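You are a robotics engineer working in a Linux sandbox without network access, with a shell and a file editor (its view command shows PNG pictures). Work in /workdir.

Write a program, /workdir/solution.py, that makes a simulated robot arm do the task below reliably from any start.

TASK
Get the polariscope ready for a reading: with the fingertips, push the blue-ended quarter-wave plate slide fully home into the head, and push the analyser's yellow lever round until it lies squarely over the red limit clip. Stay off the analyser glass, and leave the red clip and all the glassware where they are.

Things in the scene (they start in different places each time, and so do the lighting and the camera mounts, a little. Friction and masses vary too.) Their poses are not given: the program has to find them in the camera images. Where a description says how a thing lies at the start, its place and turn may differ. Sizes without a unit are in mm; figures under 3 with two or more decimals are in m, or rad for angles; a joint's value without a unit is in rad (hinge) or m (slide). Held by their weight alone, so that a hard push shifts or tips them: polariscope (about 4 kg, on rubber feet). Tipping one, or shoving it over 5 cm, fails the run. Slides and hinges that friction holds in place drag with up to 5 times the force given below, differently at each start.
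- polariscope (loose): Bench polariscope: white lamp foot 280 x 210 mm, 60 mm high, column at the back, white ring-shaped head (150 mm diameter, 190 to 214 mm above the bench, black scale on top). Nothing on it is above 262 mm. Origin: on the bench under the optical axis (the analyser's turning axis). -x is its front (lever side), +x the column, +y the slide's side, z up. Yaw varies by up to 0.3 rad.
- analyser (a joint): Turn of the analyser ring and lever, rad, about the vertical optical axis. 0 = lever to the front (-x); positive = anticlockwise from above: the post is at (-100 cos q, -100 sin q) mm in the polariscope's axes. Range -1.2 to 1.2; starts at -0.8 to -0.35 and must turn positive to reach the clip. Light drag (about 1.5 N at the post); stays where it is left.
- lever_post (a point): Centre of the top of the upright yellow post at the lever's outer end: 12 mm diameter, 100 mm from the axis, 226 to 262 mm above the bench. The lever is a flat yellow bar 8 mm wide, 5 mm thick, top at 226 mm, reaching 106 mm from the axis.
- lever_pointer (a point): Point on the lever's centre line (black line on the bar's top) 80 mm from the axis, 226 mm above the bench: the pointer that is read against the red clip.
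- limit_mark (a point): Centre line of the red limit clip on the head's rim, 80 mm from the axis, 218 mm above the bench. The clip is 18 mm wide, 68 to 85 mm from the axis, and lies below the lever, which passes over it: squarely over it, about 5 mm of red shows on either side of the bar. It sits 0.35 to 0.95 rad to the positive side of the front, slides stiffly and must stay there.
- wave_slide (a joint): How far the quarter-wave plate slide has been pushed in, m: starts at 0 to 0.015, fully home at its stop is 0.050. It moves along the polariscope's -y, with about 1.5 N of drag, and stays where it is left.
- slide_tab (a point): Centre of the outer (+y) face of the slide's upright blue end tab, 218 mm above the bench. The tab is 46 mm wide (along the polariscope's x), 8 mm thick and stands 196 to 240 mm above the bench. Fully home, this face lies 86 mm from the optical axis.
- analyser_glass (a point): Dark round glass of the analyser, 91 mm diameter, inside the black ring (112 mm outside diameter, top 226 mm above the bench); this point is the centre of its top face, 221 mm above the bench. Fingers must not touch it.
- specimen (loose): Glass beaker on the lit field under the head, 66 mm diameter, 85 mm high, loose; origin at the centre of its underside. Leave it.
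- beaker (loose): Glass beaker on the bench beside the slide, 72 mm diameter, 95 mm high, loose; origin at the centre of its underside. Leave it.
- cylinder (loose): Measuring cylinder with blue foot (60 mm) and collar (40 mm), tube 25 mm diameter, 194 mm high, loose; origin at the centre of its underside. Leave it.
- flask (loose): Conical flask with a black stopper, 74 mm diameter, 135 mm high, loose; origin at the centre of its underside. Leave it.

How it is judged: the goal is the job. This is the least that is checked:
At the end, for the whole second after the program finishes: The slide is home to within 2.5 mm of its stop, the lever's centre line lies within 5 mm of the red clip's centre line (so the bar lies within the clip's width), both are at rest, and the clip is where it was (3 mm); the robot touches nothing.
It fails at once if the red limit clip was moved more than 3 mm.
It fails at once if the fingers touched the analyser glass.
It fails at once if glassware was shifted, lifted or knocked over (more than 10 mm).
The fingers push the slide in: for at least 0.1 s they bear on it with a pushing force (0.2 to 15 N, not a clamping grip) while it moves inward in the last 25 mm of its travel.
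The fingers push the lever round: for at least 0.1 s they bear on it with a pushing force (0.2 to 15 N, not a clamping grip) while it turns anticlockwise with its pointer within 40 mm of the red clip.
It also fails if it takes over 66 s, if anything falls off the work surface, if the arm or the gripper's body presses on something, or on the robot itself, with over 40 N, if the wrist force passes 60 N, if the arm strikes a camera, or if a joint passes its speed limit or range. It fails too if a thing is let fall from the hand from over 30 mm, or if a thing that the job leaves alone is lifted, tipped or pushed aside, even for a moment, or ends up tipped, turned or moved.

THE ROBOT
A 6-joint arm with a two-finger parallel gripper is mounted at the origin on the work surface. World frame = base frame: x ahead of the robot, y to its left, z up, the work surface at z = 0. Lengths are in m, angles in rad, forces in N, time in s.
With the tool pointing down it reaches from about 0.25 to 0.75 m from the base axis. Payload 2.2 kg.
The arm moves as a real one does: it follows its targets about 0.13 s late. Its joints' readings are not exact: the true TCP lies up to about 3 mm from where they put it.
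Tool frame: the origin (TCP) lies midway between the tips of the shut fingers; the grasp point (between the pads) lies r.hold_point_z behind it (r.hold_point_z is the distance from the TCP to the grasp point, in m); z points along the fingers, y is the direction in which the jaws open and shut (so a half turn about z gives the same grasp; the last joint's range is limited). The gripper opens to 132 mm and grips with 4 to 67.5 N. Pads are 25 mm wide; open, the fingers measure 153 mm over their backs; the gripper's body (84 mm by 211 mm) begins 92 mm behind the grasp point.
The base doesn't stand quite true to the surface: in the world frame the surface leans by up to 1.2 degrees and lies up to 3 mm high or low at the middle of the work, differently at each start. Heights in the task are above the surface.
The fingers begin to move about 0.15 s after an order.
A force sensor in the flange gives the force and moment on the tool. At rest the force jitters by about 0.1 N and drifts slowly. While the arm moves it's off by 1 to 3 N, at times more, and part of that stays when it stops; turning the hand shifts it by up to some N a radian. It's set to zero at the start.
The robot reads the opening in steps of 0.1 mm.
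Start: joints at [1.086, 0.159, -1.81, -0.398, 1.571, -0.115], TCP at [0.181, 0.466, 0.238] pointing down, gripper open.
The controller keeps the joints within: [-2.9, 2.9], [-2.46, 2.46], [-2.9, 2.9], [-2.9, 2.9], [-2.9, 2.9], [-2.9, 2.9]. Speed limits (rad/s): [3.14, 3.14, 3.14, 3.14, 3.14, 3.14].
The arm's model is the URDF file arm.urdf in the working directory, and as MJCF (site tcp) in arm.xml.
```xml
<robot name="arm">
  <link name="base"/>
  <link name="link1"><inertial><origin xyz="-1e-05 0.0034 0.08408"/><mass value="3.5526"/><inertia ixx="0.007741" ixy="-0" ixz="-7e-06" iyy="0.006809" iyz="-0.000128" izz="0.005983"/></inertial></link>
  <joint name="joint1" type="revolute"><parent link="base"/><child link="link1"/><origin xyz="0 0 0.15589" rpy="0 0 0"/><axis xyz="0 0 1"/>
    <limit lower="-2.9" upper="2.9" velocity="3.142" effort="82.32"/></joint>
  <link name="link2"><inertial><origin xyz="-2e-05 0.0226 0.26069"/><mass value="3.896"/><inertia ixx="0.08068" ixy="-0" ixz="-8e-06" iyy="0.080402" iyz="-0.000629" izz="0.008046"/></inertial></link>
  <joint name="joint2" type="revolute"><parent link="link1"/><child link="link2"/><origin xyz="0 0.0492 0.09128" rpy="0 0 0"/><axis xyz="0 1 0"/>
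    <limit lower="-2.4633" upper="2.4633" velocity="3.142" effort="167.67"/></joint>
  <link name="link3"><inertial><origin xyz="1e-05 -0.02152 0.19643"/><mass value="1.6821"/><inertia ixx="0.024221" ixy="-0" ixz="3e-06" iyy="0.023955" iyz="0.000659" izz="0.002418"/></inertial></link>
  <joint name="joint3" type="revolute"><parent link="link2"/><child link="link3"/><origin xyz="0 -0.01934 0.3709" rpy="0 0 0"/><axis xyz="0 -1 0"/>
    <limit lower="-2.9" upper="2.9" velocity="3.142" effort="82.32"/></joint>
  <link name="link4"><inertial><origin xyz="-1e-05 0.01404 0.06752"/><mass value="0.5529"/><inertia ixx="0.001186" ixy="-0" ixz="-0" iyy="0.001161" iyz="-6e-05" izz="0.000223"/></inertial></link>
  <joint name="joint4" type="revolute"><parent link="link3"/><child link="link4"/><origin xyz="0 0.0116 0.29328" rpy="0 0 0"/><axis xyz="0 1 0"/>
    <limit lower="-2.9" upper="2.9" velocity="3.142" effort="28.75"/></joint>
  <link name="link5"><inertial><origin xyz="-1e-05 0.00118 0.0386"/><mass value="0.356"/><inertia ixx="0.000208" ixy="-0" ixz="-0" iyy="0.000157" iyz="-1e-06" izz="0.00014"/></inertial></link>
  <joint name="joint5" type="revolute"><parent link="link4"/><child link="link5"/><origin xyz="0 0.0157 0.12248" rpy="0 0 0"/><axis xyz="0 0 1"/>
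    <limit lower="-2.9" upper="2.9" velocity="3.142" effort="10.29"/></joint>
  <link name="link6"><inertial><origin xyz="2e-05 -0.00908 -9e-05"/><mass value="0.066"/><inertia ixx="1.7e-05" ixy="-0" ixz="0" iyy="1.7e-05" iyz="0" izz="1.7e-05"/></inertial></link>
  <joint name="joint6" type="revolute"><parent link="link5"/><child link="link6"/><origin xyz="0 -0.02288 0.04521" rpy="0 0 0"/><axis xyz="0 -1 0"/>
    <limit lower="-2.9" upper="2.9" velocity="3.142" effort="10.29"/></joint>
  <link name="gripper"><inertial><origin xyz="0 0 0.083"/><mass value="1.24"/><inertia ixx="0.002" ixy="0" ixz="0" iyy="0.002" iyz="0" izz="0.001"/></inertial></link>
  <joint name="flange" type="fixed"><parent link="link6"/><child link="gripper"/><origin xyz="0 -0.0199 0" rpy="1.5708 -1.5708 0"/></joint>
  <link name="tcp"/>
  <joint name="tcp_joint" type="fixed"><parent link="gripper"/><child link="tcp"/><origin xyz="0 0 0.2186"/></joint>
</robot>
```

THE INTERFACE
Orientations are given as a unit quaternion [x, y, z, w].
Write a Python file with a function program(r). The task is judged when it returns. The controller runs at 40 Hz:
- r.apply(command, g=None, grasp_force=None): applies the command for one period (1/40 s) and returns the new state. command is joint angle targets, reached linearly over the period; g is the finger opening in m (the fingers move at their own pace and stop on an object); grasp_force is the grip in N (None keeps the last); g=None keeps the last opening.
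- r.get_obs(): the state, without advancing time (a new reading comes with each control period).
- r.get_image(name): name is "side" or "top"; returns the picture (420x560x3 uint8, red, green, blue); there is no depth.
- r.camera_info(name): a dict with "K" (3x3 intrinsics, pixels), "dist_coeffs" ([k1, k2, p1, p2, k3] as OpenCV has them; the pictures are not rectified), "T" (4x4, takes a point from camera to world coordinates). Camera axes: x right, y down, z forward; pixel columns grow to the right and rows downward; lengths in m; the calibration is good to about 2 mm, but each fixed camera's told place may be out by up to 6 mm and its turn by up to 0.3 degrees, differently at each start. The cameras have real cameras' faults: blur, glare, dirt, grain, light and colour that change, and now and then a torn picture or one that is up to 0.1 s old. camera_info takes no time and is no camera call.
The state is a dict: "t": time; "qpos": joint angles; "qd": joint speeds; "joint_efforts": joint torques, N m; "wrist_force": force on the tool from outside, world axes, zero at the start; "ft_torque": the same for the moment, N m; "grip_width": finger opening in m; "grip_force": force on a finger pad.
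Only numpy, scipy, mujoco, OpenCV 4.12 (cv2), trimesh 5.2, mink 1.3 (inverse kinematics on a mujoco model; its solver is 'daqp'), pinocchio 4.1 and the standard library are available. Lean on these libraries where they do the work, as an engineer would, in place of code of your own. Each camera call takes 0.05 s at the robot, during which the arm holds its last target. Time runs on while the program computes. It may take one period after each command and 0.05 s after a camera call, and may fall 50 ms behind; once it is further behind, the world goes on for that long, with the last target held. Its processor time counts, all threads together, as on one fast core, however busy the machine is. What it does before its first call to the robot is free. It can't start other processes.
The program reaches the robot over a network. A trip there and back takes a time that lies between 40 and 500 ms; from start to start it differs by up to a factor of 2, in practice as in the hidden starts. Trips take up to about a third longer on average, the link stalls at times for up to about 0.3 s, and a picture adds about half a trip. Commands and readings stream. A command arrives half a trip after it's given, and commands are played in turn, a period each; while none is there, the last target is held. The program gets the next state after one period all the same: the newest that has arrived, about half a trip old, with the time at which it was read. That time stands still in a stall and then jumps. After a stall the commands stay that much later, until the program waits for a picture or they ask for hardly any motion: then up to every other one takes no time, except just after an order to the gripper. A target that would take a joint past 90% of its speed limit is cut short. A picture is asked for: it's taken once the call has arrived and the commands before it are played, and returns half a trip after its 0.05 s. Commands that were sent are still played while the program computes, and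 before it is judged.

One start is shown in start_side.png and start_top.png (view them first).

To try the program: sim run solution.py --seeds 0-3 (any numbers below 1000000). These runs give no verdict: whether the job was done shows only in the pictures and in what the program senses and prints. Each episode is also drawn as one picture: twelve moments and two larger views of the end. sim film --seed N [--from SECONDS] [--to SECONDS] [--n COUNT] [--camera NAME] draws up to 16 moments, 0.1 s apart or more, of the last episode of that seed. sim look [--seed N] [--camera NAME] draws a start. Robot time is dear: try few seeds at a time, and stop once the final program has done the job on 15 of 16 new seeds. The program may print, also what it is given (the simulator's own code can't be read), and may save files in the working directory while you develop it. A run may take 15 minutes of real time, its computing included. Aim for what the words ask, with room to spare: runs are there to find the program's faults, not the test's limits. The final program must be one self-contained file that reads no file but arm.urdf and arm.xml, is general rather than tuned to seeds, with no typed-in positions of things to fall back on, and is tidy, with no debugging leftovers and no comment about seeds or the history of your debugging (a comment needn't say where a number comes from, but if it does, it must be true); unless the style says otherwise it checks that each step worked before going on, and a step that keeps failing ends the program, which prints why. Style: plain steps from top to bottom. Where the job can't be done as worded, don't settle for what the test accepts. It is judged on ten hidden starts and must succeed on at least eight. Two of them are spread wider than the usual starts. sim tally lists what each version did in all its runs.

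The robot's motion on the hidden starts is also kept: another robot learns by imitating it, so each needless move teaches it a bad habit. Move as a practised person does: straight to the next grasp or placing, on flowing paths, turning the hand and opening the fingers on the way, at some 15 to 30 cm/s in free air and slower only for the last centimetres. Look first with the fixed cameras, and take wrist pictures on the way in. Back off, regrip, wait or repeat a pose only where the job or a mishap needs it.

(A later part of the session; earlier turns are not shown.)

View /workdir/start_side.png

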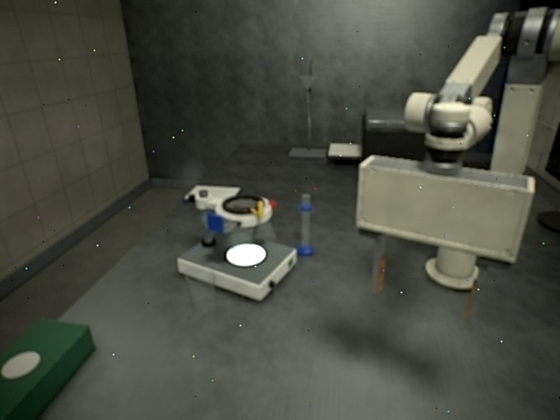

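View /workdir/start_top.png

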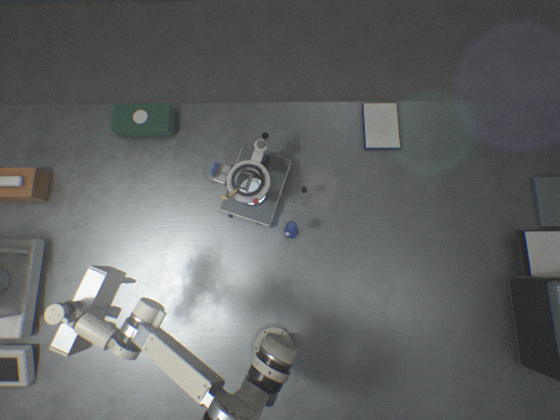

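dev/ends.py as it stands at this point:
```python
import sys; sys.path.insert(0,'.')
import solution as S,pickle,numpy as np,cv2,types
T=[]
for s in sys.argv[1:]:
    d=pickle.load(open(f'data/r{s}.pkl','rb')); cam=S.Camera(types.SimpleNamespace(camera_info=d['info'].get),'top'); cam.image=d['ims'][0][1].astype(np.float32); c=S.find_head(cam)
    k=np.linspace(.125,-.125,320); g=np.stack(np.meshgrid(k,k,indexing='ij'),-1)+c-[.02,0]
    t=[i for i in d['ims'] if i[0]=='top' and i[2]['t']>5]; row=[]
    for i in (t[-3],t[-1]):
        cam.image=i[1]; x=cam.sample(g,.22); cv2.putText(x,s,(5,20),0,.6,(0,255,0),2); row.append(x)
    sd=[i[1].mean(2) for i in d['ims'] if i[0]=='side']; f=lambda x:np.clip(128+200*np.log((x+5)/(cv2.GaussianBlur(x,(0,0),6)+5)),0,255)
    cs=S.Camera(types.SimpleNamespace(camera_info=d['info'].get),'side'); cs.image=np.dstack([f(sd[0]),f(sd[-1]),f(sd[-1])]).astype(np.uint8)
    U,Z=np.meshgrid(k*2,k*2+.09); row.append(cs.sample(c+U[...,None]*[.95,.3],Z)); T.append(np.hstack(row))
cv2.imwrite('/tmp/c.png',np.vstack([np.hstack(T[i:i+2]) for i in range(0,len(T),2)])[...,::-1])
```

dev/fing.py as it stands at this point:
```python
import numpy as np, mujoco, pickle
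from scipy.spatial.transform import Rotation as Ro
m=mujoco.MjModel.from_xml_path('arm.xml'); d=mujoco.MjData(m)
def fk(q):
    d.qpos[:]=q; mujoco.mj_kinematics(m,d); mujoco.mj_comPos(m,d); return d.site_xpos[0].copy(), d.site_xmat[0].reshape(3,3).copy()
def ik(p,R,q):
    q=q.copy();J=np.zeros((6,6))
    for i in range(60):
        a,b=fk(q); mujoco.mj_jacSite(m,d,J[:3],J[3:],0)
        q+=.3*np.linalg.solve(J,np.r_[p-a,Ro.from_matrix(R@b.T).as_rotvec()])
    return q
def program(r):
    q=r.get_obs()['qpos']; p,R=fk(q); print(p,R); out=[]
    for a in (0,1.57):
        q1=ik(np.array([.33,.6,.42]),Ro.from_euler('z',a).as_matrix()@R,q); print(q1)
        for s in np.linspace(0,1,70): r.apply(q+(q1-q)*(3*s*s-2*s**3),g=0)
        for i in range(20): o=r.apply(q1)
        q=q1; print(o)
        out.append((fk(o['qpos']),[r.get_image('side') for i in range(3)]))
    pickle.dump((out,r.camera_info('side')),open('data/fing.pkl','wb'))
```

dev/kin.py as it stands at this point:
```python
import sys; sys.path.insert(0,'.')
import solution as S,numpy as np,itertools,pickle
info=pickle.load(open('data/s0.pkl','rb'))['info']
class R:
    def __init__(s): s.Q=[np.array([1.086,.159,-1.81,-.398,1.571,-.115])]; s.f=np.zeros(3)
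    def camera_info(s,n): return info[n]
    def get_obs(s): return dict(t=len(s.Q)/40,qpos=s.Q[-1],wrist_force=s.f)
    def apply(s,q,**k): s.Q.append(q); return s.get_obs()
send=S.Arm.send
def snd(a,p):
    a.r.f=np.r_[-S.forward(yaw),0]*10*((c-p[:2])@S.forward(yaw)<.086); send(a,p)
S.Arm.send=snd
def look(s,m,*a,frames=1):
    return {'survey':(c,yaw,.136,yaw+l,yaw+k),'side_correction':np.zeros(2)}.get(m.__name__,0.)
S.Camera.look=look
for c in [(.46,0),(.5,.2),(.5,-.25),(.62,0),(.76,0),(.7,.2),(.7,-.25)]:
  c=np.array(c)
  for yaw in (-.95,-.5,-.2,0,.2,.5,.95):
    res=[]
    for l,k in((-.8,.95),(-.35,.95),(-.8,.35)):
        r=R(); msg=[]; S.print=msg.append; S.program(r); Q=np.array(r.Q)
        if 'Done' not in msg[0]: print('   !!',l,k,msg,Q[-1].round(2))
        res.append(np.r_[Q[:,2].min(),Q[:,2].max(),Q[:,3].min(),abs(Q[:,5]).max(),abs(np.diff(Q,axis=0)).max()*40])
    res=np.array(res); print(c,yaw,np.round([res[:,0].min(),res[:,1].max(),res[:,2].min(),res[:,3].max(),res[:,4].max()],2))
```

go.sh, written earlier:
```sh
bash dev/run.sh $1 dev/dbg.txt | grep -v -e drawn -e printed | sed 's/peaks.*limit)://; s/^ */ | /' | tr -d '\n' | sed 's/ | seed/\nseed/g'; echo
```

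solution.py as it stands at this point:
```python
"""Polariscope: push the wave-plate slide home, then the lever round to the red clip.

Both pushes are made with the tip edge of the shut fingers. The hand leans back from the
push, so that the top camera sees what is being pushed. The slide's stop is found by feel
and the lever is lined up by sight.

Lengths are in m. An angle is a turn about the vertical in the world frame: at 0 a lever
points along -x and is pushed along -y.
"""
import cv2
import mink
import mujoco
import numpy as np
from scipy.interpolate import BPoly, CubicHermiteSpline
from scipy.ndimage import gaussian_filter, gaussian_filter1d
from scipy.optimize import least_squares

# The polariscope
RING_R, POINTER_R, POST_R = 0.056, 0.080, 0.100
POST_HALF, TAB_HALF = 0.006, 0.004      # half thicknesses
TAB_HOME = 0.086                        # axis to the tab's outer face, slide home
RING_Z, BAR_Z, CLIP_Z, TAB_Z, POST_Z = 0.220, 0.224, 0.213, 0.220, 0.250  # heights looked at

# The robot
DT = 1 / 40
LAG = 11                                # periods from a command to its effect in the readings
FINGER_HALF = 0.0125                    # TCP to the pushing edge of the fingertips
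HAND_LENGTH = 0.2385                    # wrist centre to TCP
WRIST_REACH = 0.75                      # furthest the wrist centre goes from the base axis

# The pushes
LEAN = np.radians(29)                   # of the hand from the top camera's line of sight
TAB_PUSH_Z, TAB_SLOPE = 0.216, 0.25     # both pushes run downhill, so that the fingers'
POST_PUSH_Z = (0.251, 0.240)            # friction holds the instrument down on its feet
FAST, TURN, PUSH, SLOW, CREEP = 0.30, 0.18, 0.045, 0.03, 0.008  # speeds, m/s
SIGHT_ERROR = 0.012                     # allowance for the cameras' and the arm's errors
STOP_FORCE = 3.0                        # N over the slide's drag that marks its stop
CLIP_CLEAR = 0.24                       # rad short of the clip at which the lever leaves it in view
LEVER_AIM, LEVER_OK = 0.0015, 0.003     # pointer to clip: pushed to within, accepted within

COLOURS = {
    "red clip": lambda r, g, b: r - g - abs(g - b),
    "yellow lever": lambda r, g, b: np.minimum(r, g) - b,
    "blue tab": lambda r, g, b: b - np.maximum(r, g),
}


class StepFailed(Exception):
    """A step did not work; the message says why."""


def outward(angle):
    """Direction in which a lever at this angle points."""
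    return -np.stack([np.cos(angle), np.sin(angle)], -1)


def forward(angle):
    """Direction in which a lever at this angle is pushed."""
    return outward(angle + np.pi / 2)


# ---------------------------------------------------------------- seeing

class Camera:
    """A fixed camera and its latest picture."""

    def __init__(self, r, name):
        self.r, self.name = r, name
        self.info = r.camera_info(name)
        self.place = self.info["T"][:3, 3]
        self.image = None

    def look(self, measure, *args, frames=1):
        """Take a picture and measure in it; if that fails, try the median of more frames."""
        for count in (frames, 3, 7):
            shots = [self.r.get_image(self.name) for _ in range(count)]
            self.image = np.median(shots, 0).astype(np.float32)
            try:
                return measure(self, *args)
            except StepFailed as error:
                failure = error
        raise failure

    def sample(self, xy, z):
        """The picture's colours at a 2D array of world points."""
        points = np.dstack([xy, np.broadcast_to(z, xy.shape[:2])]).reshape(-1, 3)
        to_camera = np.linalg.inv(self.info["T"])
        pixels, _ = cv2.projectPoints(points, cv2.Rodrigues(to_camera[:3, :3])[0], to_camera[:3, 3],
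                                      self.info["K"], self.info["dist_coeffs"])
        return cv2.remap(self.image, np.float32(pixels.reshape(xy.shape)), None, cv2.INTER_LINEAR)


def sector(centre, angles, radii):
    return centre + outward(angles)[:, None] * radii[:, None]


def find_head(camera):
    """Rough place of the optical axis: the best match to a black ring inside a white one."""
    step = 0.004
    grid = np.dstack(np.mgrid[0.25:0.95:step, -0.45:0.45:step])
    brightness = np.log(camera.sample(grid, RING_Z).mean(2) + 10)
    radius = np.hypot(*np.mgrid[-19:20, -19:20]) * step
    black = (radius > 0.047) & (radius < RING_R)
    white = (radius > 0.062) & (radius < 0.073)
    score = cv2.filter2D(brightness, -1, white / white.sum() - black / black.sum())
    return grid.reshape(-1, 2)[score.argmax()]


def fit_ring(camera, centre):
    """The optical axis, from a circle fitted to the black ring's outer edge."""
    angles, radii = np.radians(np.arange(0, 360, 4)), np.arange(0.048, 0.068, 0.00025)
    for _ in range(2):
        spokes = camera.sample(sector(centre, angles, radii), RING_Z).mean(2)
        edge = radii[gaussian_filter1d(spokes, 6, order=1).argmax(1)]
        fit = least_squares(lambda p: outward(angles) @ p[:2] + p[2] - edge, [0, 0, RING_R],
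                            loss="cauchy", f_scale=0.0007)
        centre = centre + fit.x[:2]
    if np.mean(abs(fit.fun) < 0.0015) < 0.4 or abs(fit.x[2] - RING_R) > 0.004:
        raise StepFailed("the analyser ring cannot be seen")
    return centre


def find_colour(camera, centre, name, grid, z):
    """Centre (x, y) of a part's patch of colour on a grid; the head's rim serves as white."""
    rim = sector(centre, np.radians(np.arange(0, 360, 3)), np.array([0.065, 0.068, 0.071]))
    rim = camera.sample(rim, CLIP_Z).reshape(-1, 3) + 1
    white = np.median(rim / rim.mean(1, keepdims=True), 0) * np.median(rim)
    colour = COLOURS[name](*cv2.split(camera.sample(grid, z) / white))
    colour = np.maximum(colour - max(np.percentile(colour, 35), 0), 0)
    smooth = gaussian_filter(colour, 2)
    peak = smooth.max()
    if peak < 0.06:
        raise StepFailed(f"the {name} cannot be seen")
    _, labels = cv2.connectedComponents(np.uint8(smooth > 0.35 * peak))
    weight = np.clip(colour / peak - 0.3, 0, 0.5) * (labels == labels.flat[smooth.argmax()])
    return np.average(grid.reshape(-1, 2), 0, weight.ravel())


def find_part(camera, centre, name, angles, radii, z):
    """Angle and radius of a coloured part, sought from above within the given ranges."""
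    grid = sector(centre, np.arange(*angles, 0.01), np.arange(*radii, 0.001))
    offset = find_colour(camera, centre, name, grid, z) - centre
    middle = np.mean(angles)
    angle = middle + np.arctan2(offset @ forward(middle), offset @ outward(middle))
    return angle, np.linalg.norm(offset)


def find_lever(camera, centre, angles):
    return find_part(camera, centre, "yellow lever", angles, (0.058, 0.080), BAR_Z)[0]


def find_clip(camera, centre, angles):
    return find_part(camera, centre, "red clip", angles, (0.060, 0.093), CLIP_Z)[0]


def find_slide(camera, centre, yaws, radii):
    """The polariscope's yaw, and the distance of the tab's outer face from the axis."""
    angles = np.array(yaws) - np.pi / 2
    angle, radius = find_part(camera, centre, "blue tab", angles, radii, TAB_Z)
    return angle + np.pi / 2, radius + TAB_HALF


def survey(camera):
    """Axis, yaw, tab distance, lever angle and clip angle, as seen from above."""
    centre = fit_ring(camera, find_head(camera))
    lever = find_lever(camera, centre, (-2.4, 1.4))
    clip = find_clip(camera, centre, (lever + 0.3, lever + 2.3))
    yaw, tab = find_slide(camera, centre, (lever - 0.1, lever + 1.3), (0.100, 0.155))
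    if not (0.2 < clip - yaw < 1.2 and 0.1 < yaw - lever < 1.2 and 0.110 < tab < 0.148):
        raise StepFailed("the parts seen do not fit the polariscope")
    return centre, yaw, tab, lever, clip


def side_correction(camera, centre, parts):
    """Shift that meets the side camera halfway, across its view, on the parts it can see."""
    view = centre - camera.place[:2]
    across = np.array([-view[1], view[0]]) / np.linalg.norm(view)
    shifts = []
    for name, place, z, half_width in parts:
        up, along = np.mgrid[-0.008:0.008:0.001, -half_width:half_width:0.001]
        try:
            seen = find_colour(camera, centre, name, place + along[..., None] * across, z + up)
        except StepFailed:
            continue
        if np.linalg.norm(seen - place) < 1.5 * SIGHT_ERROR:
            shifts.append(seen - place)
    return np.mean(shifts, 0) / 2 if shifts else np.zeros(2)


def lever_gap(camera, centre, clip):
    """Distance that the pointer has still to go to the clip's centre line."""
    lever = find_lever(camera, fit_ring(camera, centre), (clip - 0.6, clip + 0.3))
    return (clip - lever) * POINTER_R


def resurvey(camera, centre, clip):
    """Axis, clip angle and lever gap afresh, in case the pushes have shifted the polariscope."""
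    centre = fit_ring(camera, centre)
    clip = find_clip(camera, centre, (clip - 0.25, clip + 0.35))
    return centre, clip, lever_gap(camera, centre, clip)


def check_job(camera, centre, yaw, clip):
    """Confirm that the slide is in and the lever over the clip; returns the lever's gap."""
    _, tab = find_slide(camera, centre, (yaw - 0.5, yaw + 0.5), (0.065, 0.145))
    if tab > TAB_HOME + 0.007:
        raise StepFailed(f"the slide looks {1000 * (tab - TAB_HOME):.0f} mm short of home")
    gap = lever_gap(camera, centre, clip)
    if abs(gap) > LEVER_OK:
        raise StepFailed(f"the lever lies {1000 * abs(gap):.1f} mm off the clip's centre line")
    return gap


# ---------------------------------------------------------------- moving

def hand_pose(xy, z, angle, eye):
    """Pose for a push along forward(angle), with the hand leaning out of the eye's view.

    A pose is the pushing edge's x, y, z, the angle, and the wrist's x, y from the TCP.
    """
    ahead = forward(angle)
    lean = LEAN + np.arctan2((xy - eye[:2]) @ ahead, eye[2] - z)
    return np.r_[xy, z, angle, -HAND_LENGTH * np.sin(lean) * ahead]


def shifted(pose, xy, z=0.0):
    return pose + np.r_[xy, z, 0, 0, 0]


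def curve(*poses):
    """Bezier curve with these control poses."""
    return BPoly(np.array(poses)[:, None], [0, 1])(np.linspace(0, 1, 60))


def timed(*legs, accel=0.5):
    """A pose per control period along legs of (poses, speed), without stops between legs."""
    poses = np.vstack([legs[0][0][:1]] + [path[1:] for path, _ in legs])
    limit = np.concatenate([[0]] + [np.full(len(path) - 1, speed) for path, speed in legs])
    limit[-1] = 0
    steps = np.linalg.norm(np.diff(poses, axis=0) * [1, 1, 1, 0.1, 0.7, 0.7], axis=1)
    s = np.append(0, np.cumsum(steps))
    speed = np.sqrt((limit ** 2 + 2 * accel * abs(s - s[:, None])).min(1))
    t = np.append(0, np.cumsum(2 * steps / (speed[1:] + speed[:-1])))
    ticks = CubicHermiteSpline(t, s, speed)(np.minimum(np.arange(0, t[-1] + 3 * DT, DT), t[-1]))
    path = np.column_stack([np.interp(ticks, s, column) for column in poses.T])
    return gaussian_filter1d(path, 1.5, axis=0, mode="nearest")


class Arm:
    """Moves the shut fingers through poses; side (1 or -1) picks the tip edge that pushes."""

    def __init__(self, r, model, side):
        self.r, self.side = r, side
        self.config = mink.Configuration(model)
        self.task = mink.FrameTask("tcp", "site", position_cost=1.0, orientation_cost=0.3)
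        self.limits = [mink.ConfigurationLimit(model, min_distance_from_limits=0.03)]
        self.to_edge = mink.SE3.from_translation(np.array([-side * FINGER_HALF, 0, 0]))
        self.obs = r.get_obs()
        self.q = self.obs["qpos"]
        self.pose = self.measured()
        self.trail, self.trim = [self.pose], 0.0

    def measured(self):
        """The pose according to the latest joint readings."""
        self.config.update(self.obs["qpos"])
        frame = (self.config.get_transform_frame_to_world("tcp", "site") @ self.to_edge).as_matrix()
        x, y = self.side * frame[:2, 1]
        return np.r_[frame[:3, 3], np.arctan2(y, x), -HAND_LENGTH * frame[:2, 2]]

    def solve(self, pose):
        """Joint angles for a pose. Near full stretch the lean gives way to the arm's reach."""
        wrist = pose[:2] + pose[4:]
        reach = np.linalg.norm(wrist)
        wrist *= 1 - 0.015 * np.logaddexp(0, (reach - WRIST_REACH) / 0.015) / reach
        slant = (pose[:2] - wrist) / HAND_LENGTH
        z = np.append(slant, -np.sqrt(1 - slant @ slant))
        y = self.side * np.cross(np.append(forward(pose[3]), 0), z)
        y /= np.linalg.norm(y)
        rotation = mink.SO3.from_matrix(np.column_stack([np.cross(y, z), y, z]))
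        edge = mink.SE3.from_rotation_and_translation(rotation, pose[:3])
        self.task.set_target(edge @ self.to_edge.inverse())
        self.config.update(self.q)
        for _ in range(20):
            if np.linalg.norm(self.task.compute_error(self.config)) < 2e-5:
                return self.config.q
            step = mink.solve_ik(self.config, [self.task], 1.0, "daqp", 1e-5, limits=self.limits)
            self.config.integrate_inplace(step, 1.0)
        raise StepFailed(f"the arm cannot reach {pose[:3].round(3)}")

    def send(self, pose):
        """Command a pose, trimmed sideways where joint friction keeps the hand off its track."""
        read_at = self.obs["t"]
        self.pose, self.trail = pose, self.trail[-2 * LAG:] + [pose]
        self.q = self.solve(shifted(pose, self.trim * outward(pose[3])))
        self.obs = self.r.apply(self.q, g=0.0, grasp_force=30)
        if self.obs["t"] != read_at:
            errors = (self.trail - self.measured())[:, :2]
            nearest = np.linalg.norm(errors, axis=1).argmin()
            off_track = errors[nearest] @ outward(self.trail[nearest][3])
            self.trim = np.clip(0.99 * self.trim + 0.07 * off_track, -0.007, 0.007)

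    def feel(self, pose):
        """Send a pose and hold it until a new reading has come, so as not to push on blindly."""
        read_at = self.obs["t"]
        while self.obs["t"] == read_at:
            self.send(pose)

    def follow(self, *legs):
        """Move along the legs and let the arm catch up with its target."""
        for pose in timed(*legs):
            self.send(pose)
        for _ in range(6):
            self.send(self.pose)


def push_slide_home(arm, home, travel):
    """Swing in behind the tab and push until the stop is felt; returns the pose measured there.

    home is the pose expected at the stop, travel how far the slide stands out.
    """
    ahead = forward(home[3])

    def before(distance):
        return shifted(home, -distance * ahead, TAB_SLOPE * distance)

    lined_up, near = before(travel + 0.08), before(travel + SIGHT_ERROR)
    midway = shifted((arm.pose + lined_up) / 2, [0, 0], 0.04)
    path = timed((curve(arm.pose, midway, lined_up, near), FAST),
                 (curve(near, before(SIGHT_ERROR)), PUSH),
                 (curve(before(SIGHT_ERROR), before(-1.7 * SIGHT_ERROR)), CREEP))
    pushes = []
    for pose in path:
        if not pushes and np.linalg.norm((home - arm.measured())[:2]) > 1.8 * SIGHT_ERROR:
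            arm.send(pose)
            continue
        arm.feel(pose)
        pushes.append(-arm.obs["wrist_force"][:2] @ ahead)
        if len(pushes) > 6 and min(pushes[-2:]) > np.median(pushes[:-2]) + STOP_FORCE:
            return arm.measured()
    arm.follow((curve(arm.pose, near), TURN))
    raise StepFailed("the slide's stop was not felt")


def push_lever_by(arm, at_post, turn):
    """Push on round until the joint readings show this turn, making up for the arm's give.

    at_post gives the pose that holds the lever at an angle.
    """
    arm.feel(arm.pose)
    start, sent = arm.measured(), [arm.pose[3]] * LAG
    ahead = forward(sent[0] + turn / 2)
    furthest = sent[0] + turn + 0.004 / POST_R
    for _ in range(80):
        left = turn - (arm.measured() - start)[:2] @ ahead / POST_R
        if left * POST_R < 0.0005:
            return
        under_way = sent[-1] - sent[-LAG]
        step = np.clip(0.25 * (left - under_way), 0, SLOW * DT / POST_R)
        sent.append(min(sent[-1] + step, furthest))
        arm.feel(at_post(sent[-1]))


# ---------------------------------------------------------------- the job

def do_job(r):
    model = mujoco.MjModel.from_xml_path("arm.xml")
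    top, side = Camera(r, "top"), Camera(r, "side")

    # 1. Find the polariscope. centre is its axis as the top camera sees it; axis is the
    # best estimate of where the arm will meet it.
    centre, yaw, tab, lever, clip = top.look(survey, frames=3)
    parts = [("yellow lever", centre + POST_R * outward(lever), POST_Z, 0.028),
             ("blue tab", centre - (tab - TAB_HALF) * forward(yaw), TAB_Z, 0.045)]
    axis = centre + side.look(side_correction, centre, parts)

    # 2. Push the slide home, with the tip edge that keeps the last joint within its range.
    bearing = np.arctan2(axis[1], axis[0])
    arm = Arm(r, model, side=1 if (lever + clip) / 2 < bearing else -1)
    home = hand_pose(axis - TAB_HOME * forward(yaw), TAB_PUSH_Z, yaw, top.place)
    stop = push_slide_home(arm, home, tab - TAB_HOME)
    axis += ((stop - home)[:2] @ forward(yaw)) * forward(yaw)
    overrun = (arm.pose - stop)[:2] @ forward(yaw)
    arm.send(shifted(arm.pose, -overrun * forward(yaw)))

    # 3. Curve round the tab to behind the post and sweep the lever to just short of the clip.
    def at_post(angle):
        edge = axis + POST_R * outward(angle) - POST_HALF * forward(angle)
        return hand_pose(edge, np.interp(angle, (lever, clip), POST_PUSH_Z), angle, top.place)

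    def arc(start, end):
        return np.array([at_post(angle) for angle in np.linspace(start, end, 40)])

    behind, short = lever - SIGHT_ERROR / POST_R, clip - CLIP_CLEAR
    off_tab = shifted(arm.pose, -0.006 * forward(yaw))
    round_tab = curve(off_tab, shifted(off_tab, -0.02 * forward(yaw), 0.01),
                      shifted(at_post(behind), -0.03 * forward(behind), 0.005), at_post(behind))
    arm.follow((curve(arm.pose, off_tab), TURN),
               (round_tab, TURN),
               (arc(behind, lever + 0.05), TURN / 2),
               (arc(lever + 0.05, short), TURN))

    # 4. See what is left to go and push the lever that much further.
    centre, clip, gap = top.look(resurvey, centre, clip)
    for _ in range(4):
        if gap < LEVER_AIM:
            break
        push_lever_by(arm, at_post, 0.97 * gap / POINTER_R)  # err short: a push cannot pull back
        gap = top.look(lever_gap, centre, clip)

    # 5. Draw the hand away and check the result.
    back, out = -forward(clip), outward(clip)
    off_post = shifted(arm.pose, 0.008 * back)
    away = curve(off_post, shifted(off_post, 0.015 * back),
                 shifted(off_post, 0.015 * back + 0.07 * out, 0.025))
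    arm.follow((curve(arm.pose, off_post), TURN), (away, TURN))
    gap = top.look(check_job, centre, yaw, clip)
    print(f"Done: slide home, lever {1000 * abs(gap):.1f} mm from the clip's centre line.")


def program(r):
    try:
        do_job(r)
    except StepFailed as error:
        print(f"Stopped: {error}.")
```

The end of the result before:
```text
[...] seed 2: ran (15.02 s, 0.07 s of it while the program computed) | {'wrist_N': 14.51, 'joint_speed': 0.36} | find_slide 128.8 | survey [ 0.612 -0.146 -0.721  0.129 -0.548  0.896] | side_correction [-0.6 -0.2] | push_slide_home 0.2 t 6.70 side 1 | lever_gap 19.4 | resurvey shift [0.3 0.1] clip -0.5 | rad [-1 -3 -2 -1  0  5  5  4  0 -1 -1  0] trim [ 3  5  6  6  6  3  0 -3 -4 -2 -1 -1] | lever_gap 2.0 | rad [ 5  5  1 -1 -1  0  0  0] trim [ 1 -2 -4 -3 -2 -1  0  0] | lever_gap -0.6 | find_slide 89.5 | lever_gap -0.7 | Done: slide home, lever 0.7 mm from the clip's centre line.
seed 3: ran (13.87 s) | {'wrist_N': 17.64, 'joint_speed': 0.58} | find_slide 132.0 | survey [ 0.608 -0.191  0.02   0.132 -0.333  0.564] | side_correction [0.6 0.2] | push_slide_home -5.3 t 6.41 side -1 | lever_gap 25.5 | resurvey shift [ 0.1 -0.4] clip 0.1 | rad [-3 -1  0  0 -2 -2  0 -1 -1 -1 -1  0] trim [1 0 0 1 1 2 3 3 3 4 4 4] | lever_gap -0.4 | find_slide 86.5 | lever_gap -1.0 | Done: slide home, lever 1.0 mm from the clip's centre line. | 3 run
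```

```bash
cd /workdir; python3 - <<'E'
s=open('solution.py').read()
s=s.replace("0.07 * off_track, -0.007, 0.007)","0.07 * off_track, -GIVE, GIVE)")
s=s.replace("turn + 0.004 / POST_R","turn + GIVE / POST_R")
s=s.replace("FINGER_HALF = 0.0125 ","GIVE = 0.004                            # most that a command is stretched against joint friction\nFINGER_HALF = 0.0125 ")
open('solution.py','w').write(s)
E
sed -i 's/,.trim.,(M.*$/)/' dev/dbg.txt; md5sum solution.py; bash dev/go.sh 200-207; python3 dev/ends.py $(seq 200 207)
```

View /tmp/c.png

```text
1397956541c0df29309837933233b073  solution.py

seed 200: ran (14.07 s, 0.06 s of it while the program computed) | {'wrist_N': 16.89, 'joint_speed': 0.56} | find_slide 124.4 | survey [ 0.579  0.047  0.167  0.124 -0.655  0.865] | side_correction [0.4 0.1] | push_slide_home -5.5 t 5.69 side -1 | lever_gap 23.8 | resurvey shift [0.  0.5] clip 0.6 | rad [ 1  0 -1  0 -1  0  1  1  1  0  0  0] | lever_gap 1.5 | rad [0 1 1 1 0 0 0 0] | lever_gap -0.4 | find_slide 87.2 | lever_gap -0.3 | Done: slide home, lever 0.3 mm from the clip's centre line.
seed 201: ran (15.04 s, 0.06 s of it while the program computed) | {'wrist_N': 12.71, 'joint_speed': 0.36} | find_slide 129.4 | survey [ 0.646 -0.117 -0.356  0.129 -0.731  0.489] | side_correction [1.3 0.4] | push_slide_home 2.9 t 7.42 side 1 | lever_gap 19.8 | resurvey shift [-0.2  0. ] clip 0.6 | rad [ 0 -3 -3 -3 -2  0  3  3  1  0 -1] | lever_gap 1.3 | find_slide 86.6 | lever_gap 1.7 | Done: slide home, lever 1.7 mm from the clip's centre line.
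seed 202: ran (13.72 s, 0.07 s of it while the program computed) | {'wrist_N': 8.92, 'joint_speed': 0.54} | find_slide 130.8 | survey [ 0.582 -0.06  -0.031  0.131 -0.471  0.778] | side_correction [-1.1 -0.3] | push_slide_home -2.6 t 6.16 side -1 | lever_gap 23.8 | resurvey shift [ 0.1 -0.5] clip 0.1 | rad [-3  1  0  0 -1  0  1  1  0  0  0  0] | lever_gap 0.6 | find_slide 88.2 | lever_gap -0.5 | Done: slide home, lever 0.5 mm from the clip's centre line.
seed 203: ran (15.24 s, 0.06 s of it while the program computed) | {'wrist_N': 12.47, 'joint_speed': 0.48} | find_slide 126.3 | survey [ 0.673  0.059  0.008  0.126 -0.706  0.77 ] | side_correction [-1.5 -0.6] | push_slide_home 6.3 t 7.20 side 1 | lever_gap 24.1 | resurvey shift [0. 0.] clip -0.2 | rad [-4 -3 -3 -1  2  2  2  1  1  1  1  1] | lever_gap 0.9 | find_slide 87.1 | lever_gap 0.2 | Done: slide home, lever 0.2 mm from the clip's centre line.
seed 204: ran (13.74 s) | {'wrist_N': 16.68, 'joint_speed': 0.46} | find_slide 128.1 | survey [ 0.63   0.03  -0.032  0.128 -0.486  0.803] | side_correction [-3.3 -1.2] | push_slide_home -5.1 t 6.26 side -1 | lever_gap 23.2 | resurvey shift [-0.5 -0.1] clip 0.5 | rad [-2  0 -1 -1 -1  0  1  1  1  0  0] | lever_gap 0.2 | find_slide 87.8 | lever_gap 0.4 | Done: slide home, lever 0.4 mm from the clip's centre line.
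seed 205: ran (14.5 s) | {'wrist_N': 14.07, 'joint_speed': 0.54} | find_slide 132.9 | survey [ 0.571 -0.184 -0.218  0.133 -0.593  0.672] | side_correction [0.7 0.2] | push_slide_home 1.0 t 6.86 side -1 | lever_gap 22.8 | resurvey shift [-0.7 -0. ] clip 1.1 | rad [ 0 -1 -1  0  1  1  1  0  0  0  0  0] | lever_gap 1.3 | find_slide 86.3 | lever_gap 1.0 | Done: slide home, lever 1.0 mm from the clip's centre line.
seed 206: ran (13.92 s) | {'wrist_N': 10.83, 'joint_speed': 0.37} | find_slide 132.6 | survey [ 0.587  0.002 -0.048  0.133 -0.506  0.519] | side_correction [1.7 0.5] | push_slide_home -0.2 t 6.03 side 1 | lever_gap 24.5 | resurvey shift [ 0.  -0.2] clip 0.1 | rad [-2 -3  1  0 -1  0  1  1  0  0  0  1] | lever_gap 2.0 | rad [0 1 1 0 0 0 0 0] | lever_gap 0.8 | find_slide 87.6 | lever_gap 0.0 | Done: slide home, lever 0.0 mm from the clip's centre line.
seed 207: ran (14.32 s, 0.06 s of it while the program computed) | {'wrist_N': 13.84, 'joint_speed': 0.61} | find_slide 129.3 | survey [ 0.591 -0.112  0.114  0.129 -0.734  0.663] | side_correction [5.4 1.4] | push_slide_home 0.5 t 6.58 side -1 | lever_gap 22.5 | resurvey shift [-0.2  0.2] clip 0.8 | rad [-1  0  0  0  0  0  1  0  0  0  0  0] | lever_gap 0.5 | find_slide 85.6 | lever_gap 0.4 | Done: slide home, lever 0.4 mm from the clip's centre line. | 8 run
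```

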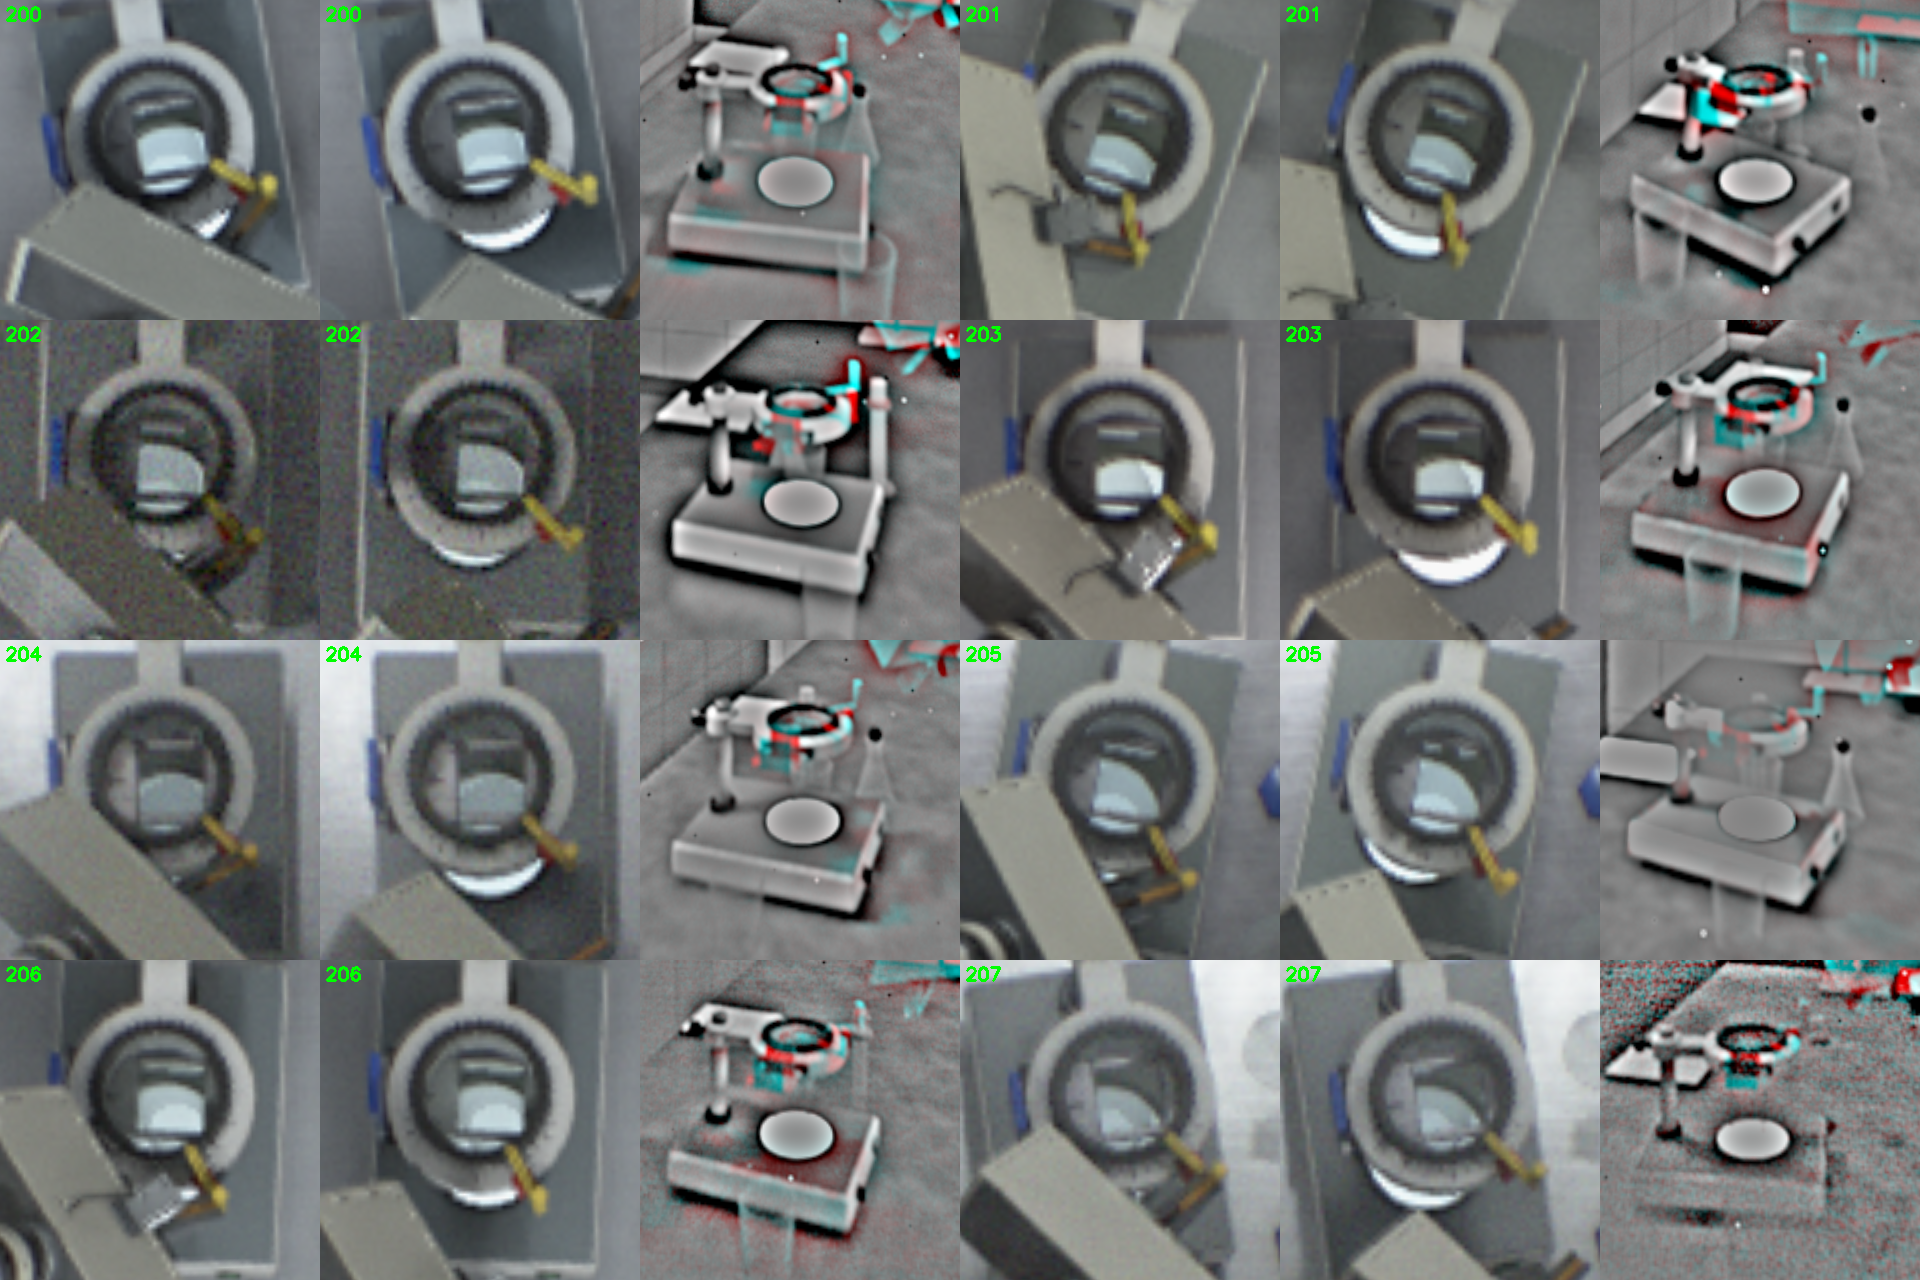

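```bash
cd /workdir; bash dev/go.sh 208-215; python3 dev/ends.py $(seq 208 215); cat > dev/stops.py <<'E'
import sys; sys.path.insert(0,'.')
import solution as S,pickle,numpy as np,types
from fing import fk
for s in sys.argv[1:]:
    d=pickle.load(open(f'data/r{s}.pkl','rb')); cam=S.Camera(types.SimpleNamespace(camera_info=d['info'].get),'top')
    cam.image=np.median([i[1] for i in d['ims'][:3]],0).astype(np.float32); c,yaw,tab,lev,clip=S.survey(cam); f=np.r_[S.forward(yaw),0]
    C=np.array([fk(q)[0] for q,o in d['steps']]); M=np.array([fk(o['qpos'])[0] for q,o in d['steps']]); F=-np.array([o['wrist_force'] for q,o in d['steps']])@f
    k=C[:,2].argmin(); x=M@f*1e3; j=np.where(x[:k]<x[k]-53)[0][-1]; base=np.median(F[j-4:j+1]); lvl=np.median(F[k-25:k-8])
    print(s,'drag %.1f peak %.1f | advance after trigger %.2f mm (free: 1.5), rise %.2f'%(lvl-base,F[k:k+12].max()-base,x[k+7]-x[k-1],(M[k+7,2]-M[k-1,2])*1e3))
E
python3 dev/stops.py $(seq 200 215); python3 dev/kin.py | grep -A1 '!!'; md5sum solution.py
```

View /tmp/c.png

```text

seed 208: ran (13.32 s, 0.06 s of it while the program computed) | {'wrist_N': 18.35, 'joint_speed': 0.46} | find_slide 122.6 | survey [ 0.517  0.042  0.205  0.123 -0.372  0.718] | side_correction [0.9 0.2] | push_slide_home -1.5 t 5.91 side -1 | lever_gap 23.3 | resurvey shift [-0.2 -0. ] clip 0.3 | rad [-2 -2  2  1 -1 -2  1  0  0  0  0] | lever_gap 0.4 | find_slide 86.8 | lever_gap -0.2 | Done: slide home, lever 0.2 mm from the clip's centre line.
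seed 209: ran (12.04 s, 0.05 s of it while the program computed) | {'wrist_N': 14.76, 'joint_speed': 0.36} | find_slide 128.2 | survey [ 0.597  0.061 -0.006  0.128 -0.551  0.5  ] | side_correction [-1.7 -0.5] | push_slide_home -8.4 t 4.81 side 1 | lever_gap 21.2 | resurvey shift [ 0.3 -0.1] clip -0.3 | rad [-3 -5 -3 -1 -1 -1  3  3  1  0  0  0] | lever_gap 0.6 | find_slide 88.6 | lever_gap 0.9 | Done: slide home, lever 0.9 mm from the clip's centre line.
seed 210: ran (11.79 s, 0.05 s of it while the program computed) | {'wrist_N': 11.23, 'joint_speed': 0.35} | find_slide 125.7 | survey [ 0.519 -0.024 -0.244  0.126 -0.563  0.471] | side_correction [2.6 0.5] | push_slide_home -8.0 t 4.90 side 1 | lever_gap 19.9 | resurvey shift [-0.2  0.2] clip 0.4 | rad [-3 -2  0 -1  0  2  1  0 -1 -1  0] | lever_gap -1.0 | find_slide 88.0 | lever_gap -1.3 | Done: slide home, lever 1.3 mm from the clip's centre line.
seed 211: ran (15.1 s, 0.05 s of it while the program computed) | {'wrist_N': 26.32, 'joint_speed': 0.58} | find_slide 131.4 | survey [ 0.692  0.01   0.564  0.131 -0.683  0.65 ] | side_correction [0. 0.] | push_slide_home -2.9 t 6.24 side -1 | lever_gap 27.7 | resurvey shift [-0.2  0.1] clip 1.7 | rad [ 0 -1  0 -2 -3 -2  0 -1 -1  0  1  1  1] | lever_gap 2.1 | rad [-1 -1  0  1  1  1  1  0] | lever_gap 0.5 | find_slide 84.9 | lever_gap -0.5 | Done: slide home, lever 0.5 mm from the clip's centre line.
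seed 212: ran (12.82 s) | {'wrist_N': 14.91, 'joint_speed': 0.57} | find_slide 134.0 | survey [ 0.522 -0.087  0.057  0.134 -0.633  0.63 ] | side_correction [-0.6 -0.1] | push_slide_home -5.2 t 5.40 side -1 | lever_gap 22.7 | resurvey shift [0.3 0.2] clip 0.2 | rad [-2  0  0  0  0  1  1 -1 -1  0  0  1] | lever_gap 1.5 | find_slide 86.5 | lever_gap 1.1 | Done: slide home, lever 1.1 mm from the clip's centre line.
seed 213: ran (13.27 s) | {'wrist_N': 13.1, 'joint_speed': 0.33} | find_slide 124.7 | survey [ 0.622  0.006 -0.497  0.125 -0.197  0.677] | side_correction [0.1 0. ] | push_slide_home -1.0 t 6.15 side 1 | lever_gap 24.0 | resurvey shift [-2.7 -1.8] clip 1.0 | rad [-11  -4   2   0  -2   0   2   1   1   0   0   0   0] | lever_gap 0.6 | find_slide 90.5 | lever_gap -0.5 | Done: slide home, lever 0.5 mm from the clip's centre line.
seed 214: ran (13.48 s) | {'wrist_N': 17.38, 'joint_speed': 0.61} | find_slide 127.1 | survey [ 0.632 -0.102  0.498  0.127 -0.391  0.846] | side_correction [3.3 0.9] | push_slide_home -2.9 t 5.88 side -1 | lever_gap 23.5 | resurvey shift [-0.   0.1] clip 0.3 | rad [-1 -3 -3 -2 -1  0  3  2  1  1  1  0] | lever_gap 0.7 | find_slide 83.2 | lever_gap 1.0 | Done: slide home, lever 1.0 mm from the clip's centre line.
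seed 215: ran (14.8 s, 0.05 s of it while the program computed) | {'wrist_N': 11.92, 'joint_speed': 0.56} | find_slide 135.2 | survey [ 0.588 -0.088 -0.02   0.135 -0.757  0.71 ] | side_correction [4.7 1.2] | push_slide_home 2.6 t 6.90 side -1 | lever_gap 23.3 | resurvey shift [-0.1 -0.1] clip 0.5 | rad [0 0 0 1 1 1 1 0 0 0 0 0] | lever_gap -0.1 | find_slide 86.1 | lever_gap -0.1 | Done: slide home, lever 0.1 mm from the clip's centre line. | 8 run
200 drag 5.8 peak 13.0 | advance after trigger 0.12 mm (free: 1.5), rise -0.01
201 drag 1.4 peak 9.6 | advance after trigger 0.18 mm (free: 1.5), rise 0.01
202 drag 2.1 peak 8.7 | advance after trigger 0.16 mm (free: 1.5), rise -0.04
203 drag 4.6 peak 12.0 | advance after trigger 0.15 mm (free: 1.5), rise 0.00
204 drag 8.4 peak 15.1 | advance after trigger 0.16 mm (free: 1.5), rise -0.00
205 drag 3.6 peak 11.4 | advance after trigger 0.24 mm (free: 1.5), rise 0.06
206 drag 2.1 peak 8.8 | advance after trigger 0.21 mm (free: 1.5), rise -0.02
207 drag 4.7 peak 12.0 | advance after trigger 0.16 mm (free: 1.5), rise -0.07
208 drag 7.5 peak 14.3 | advance after trigger 0.14 mm (free: 1.5), rise -0.06
209 drag 4.2 peak 11.8 | advance after trigger 0.14 mm (free: 1.5), rise -0.02
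210 drag 4.1 peak 10.6 | advance after trigger 0.11 mm (free: 1.5), rise 0.01
211 drag 7.5 peak 21.3 | advance after trigger 0.26 mm (free: 1.5), rise -0.10
212 drag 3.7 peak 11.1 | advance after trigger 0.16 mm (free: 1.5), rise -0.14
213 drag 2.3 peak 9.0 | advance after trigger 0.19 mm (free: 1.5), rise 0.07
214 drag 6.3 peak 15.1 | advance after trigger 0.18 mm (free: 1.5), rise -0.05
215 drag 3.8 peak 10.7 | advance after trigger 0.15 mm (free: 1.5), rise -0.03
1397956541c0df29309837933233b073  solution.py
Traceback (most recent call last):
  File "/workdir/dev/kin.py", line 21, in <module>
    r=R(); msg=[]; S.print=msg.append; S.program(r); Q=np.array(r.Q)
                                       ~~~~~~~~~^^^
  File "/workdir/solution.py", line 423, in program
    do_job(r)
    ~~~~~~^^^
  File "/workdir/solution.py", line 404, in do_job
    centre, clip, gap = top.look(resurvey, centre, clip)
    ^^^^^^^^^^^^^^^^^
TypeError: cannot unpack non-iterable float object
```

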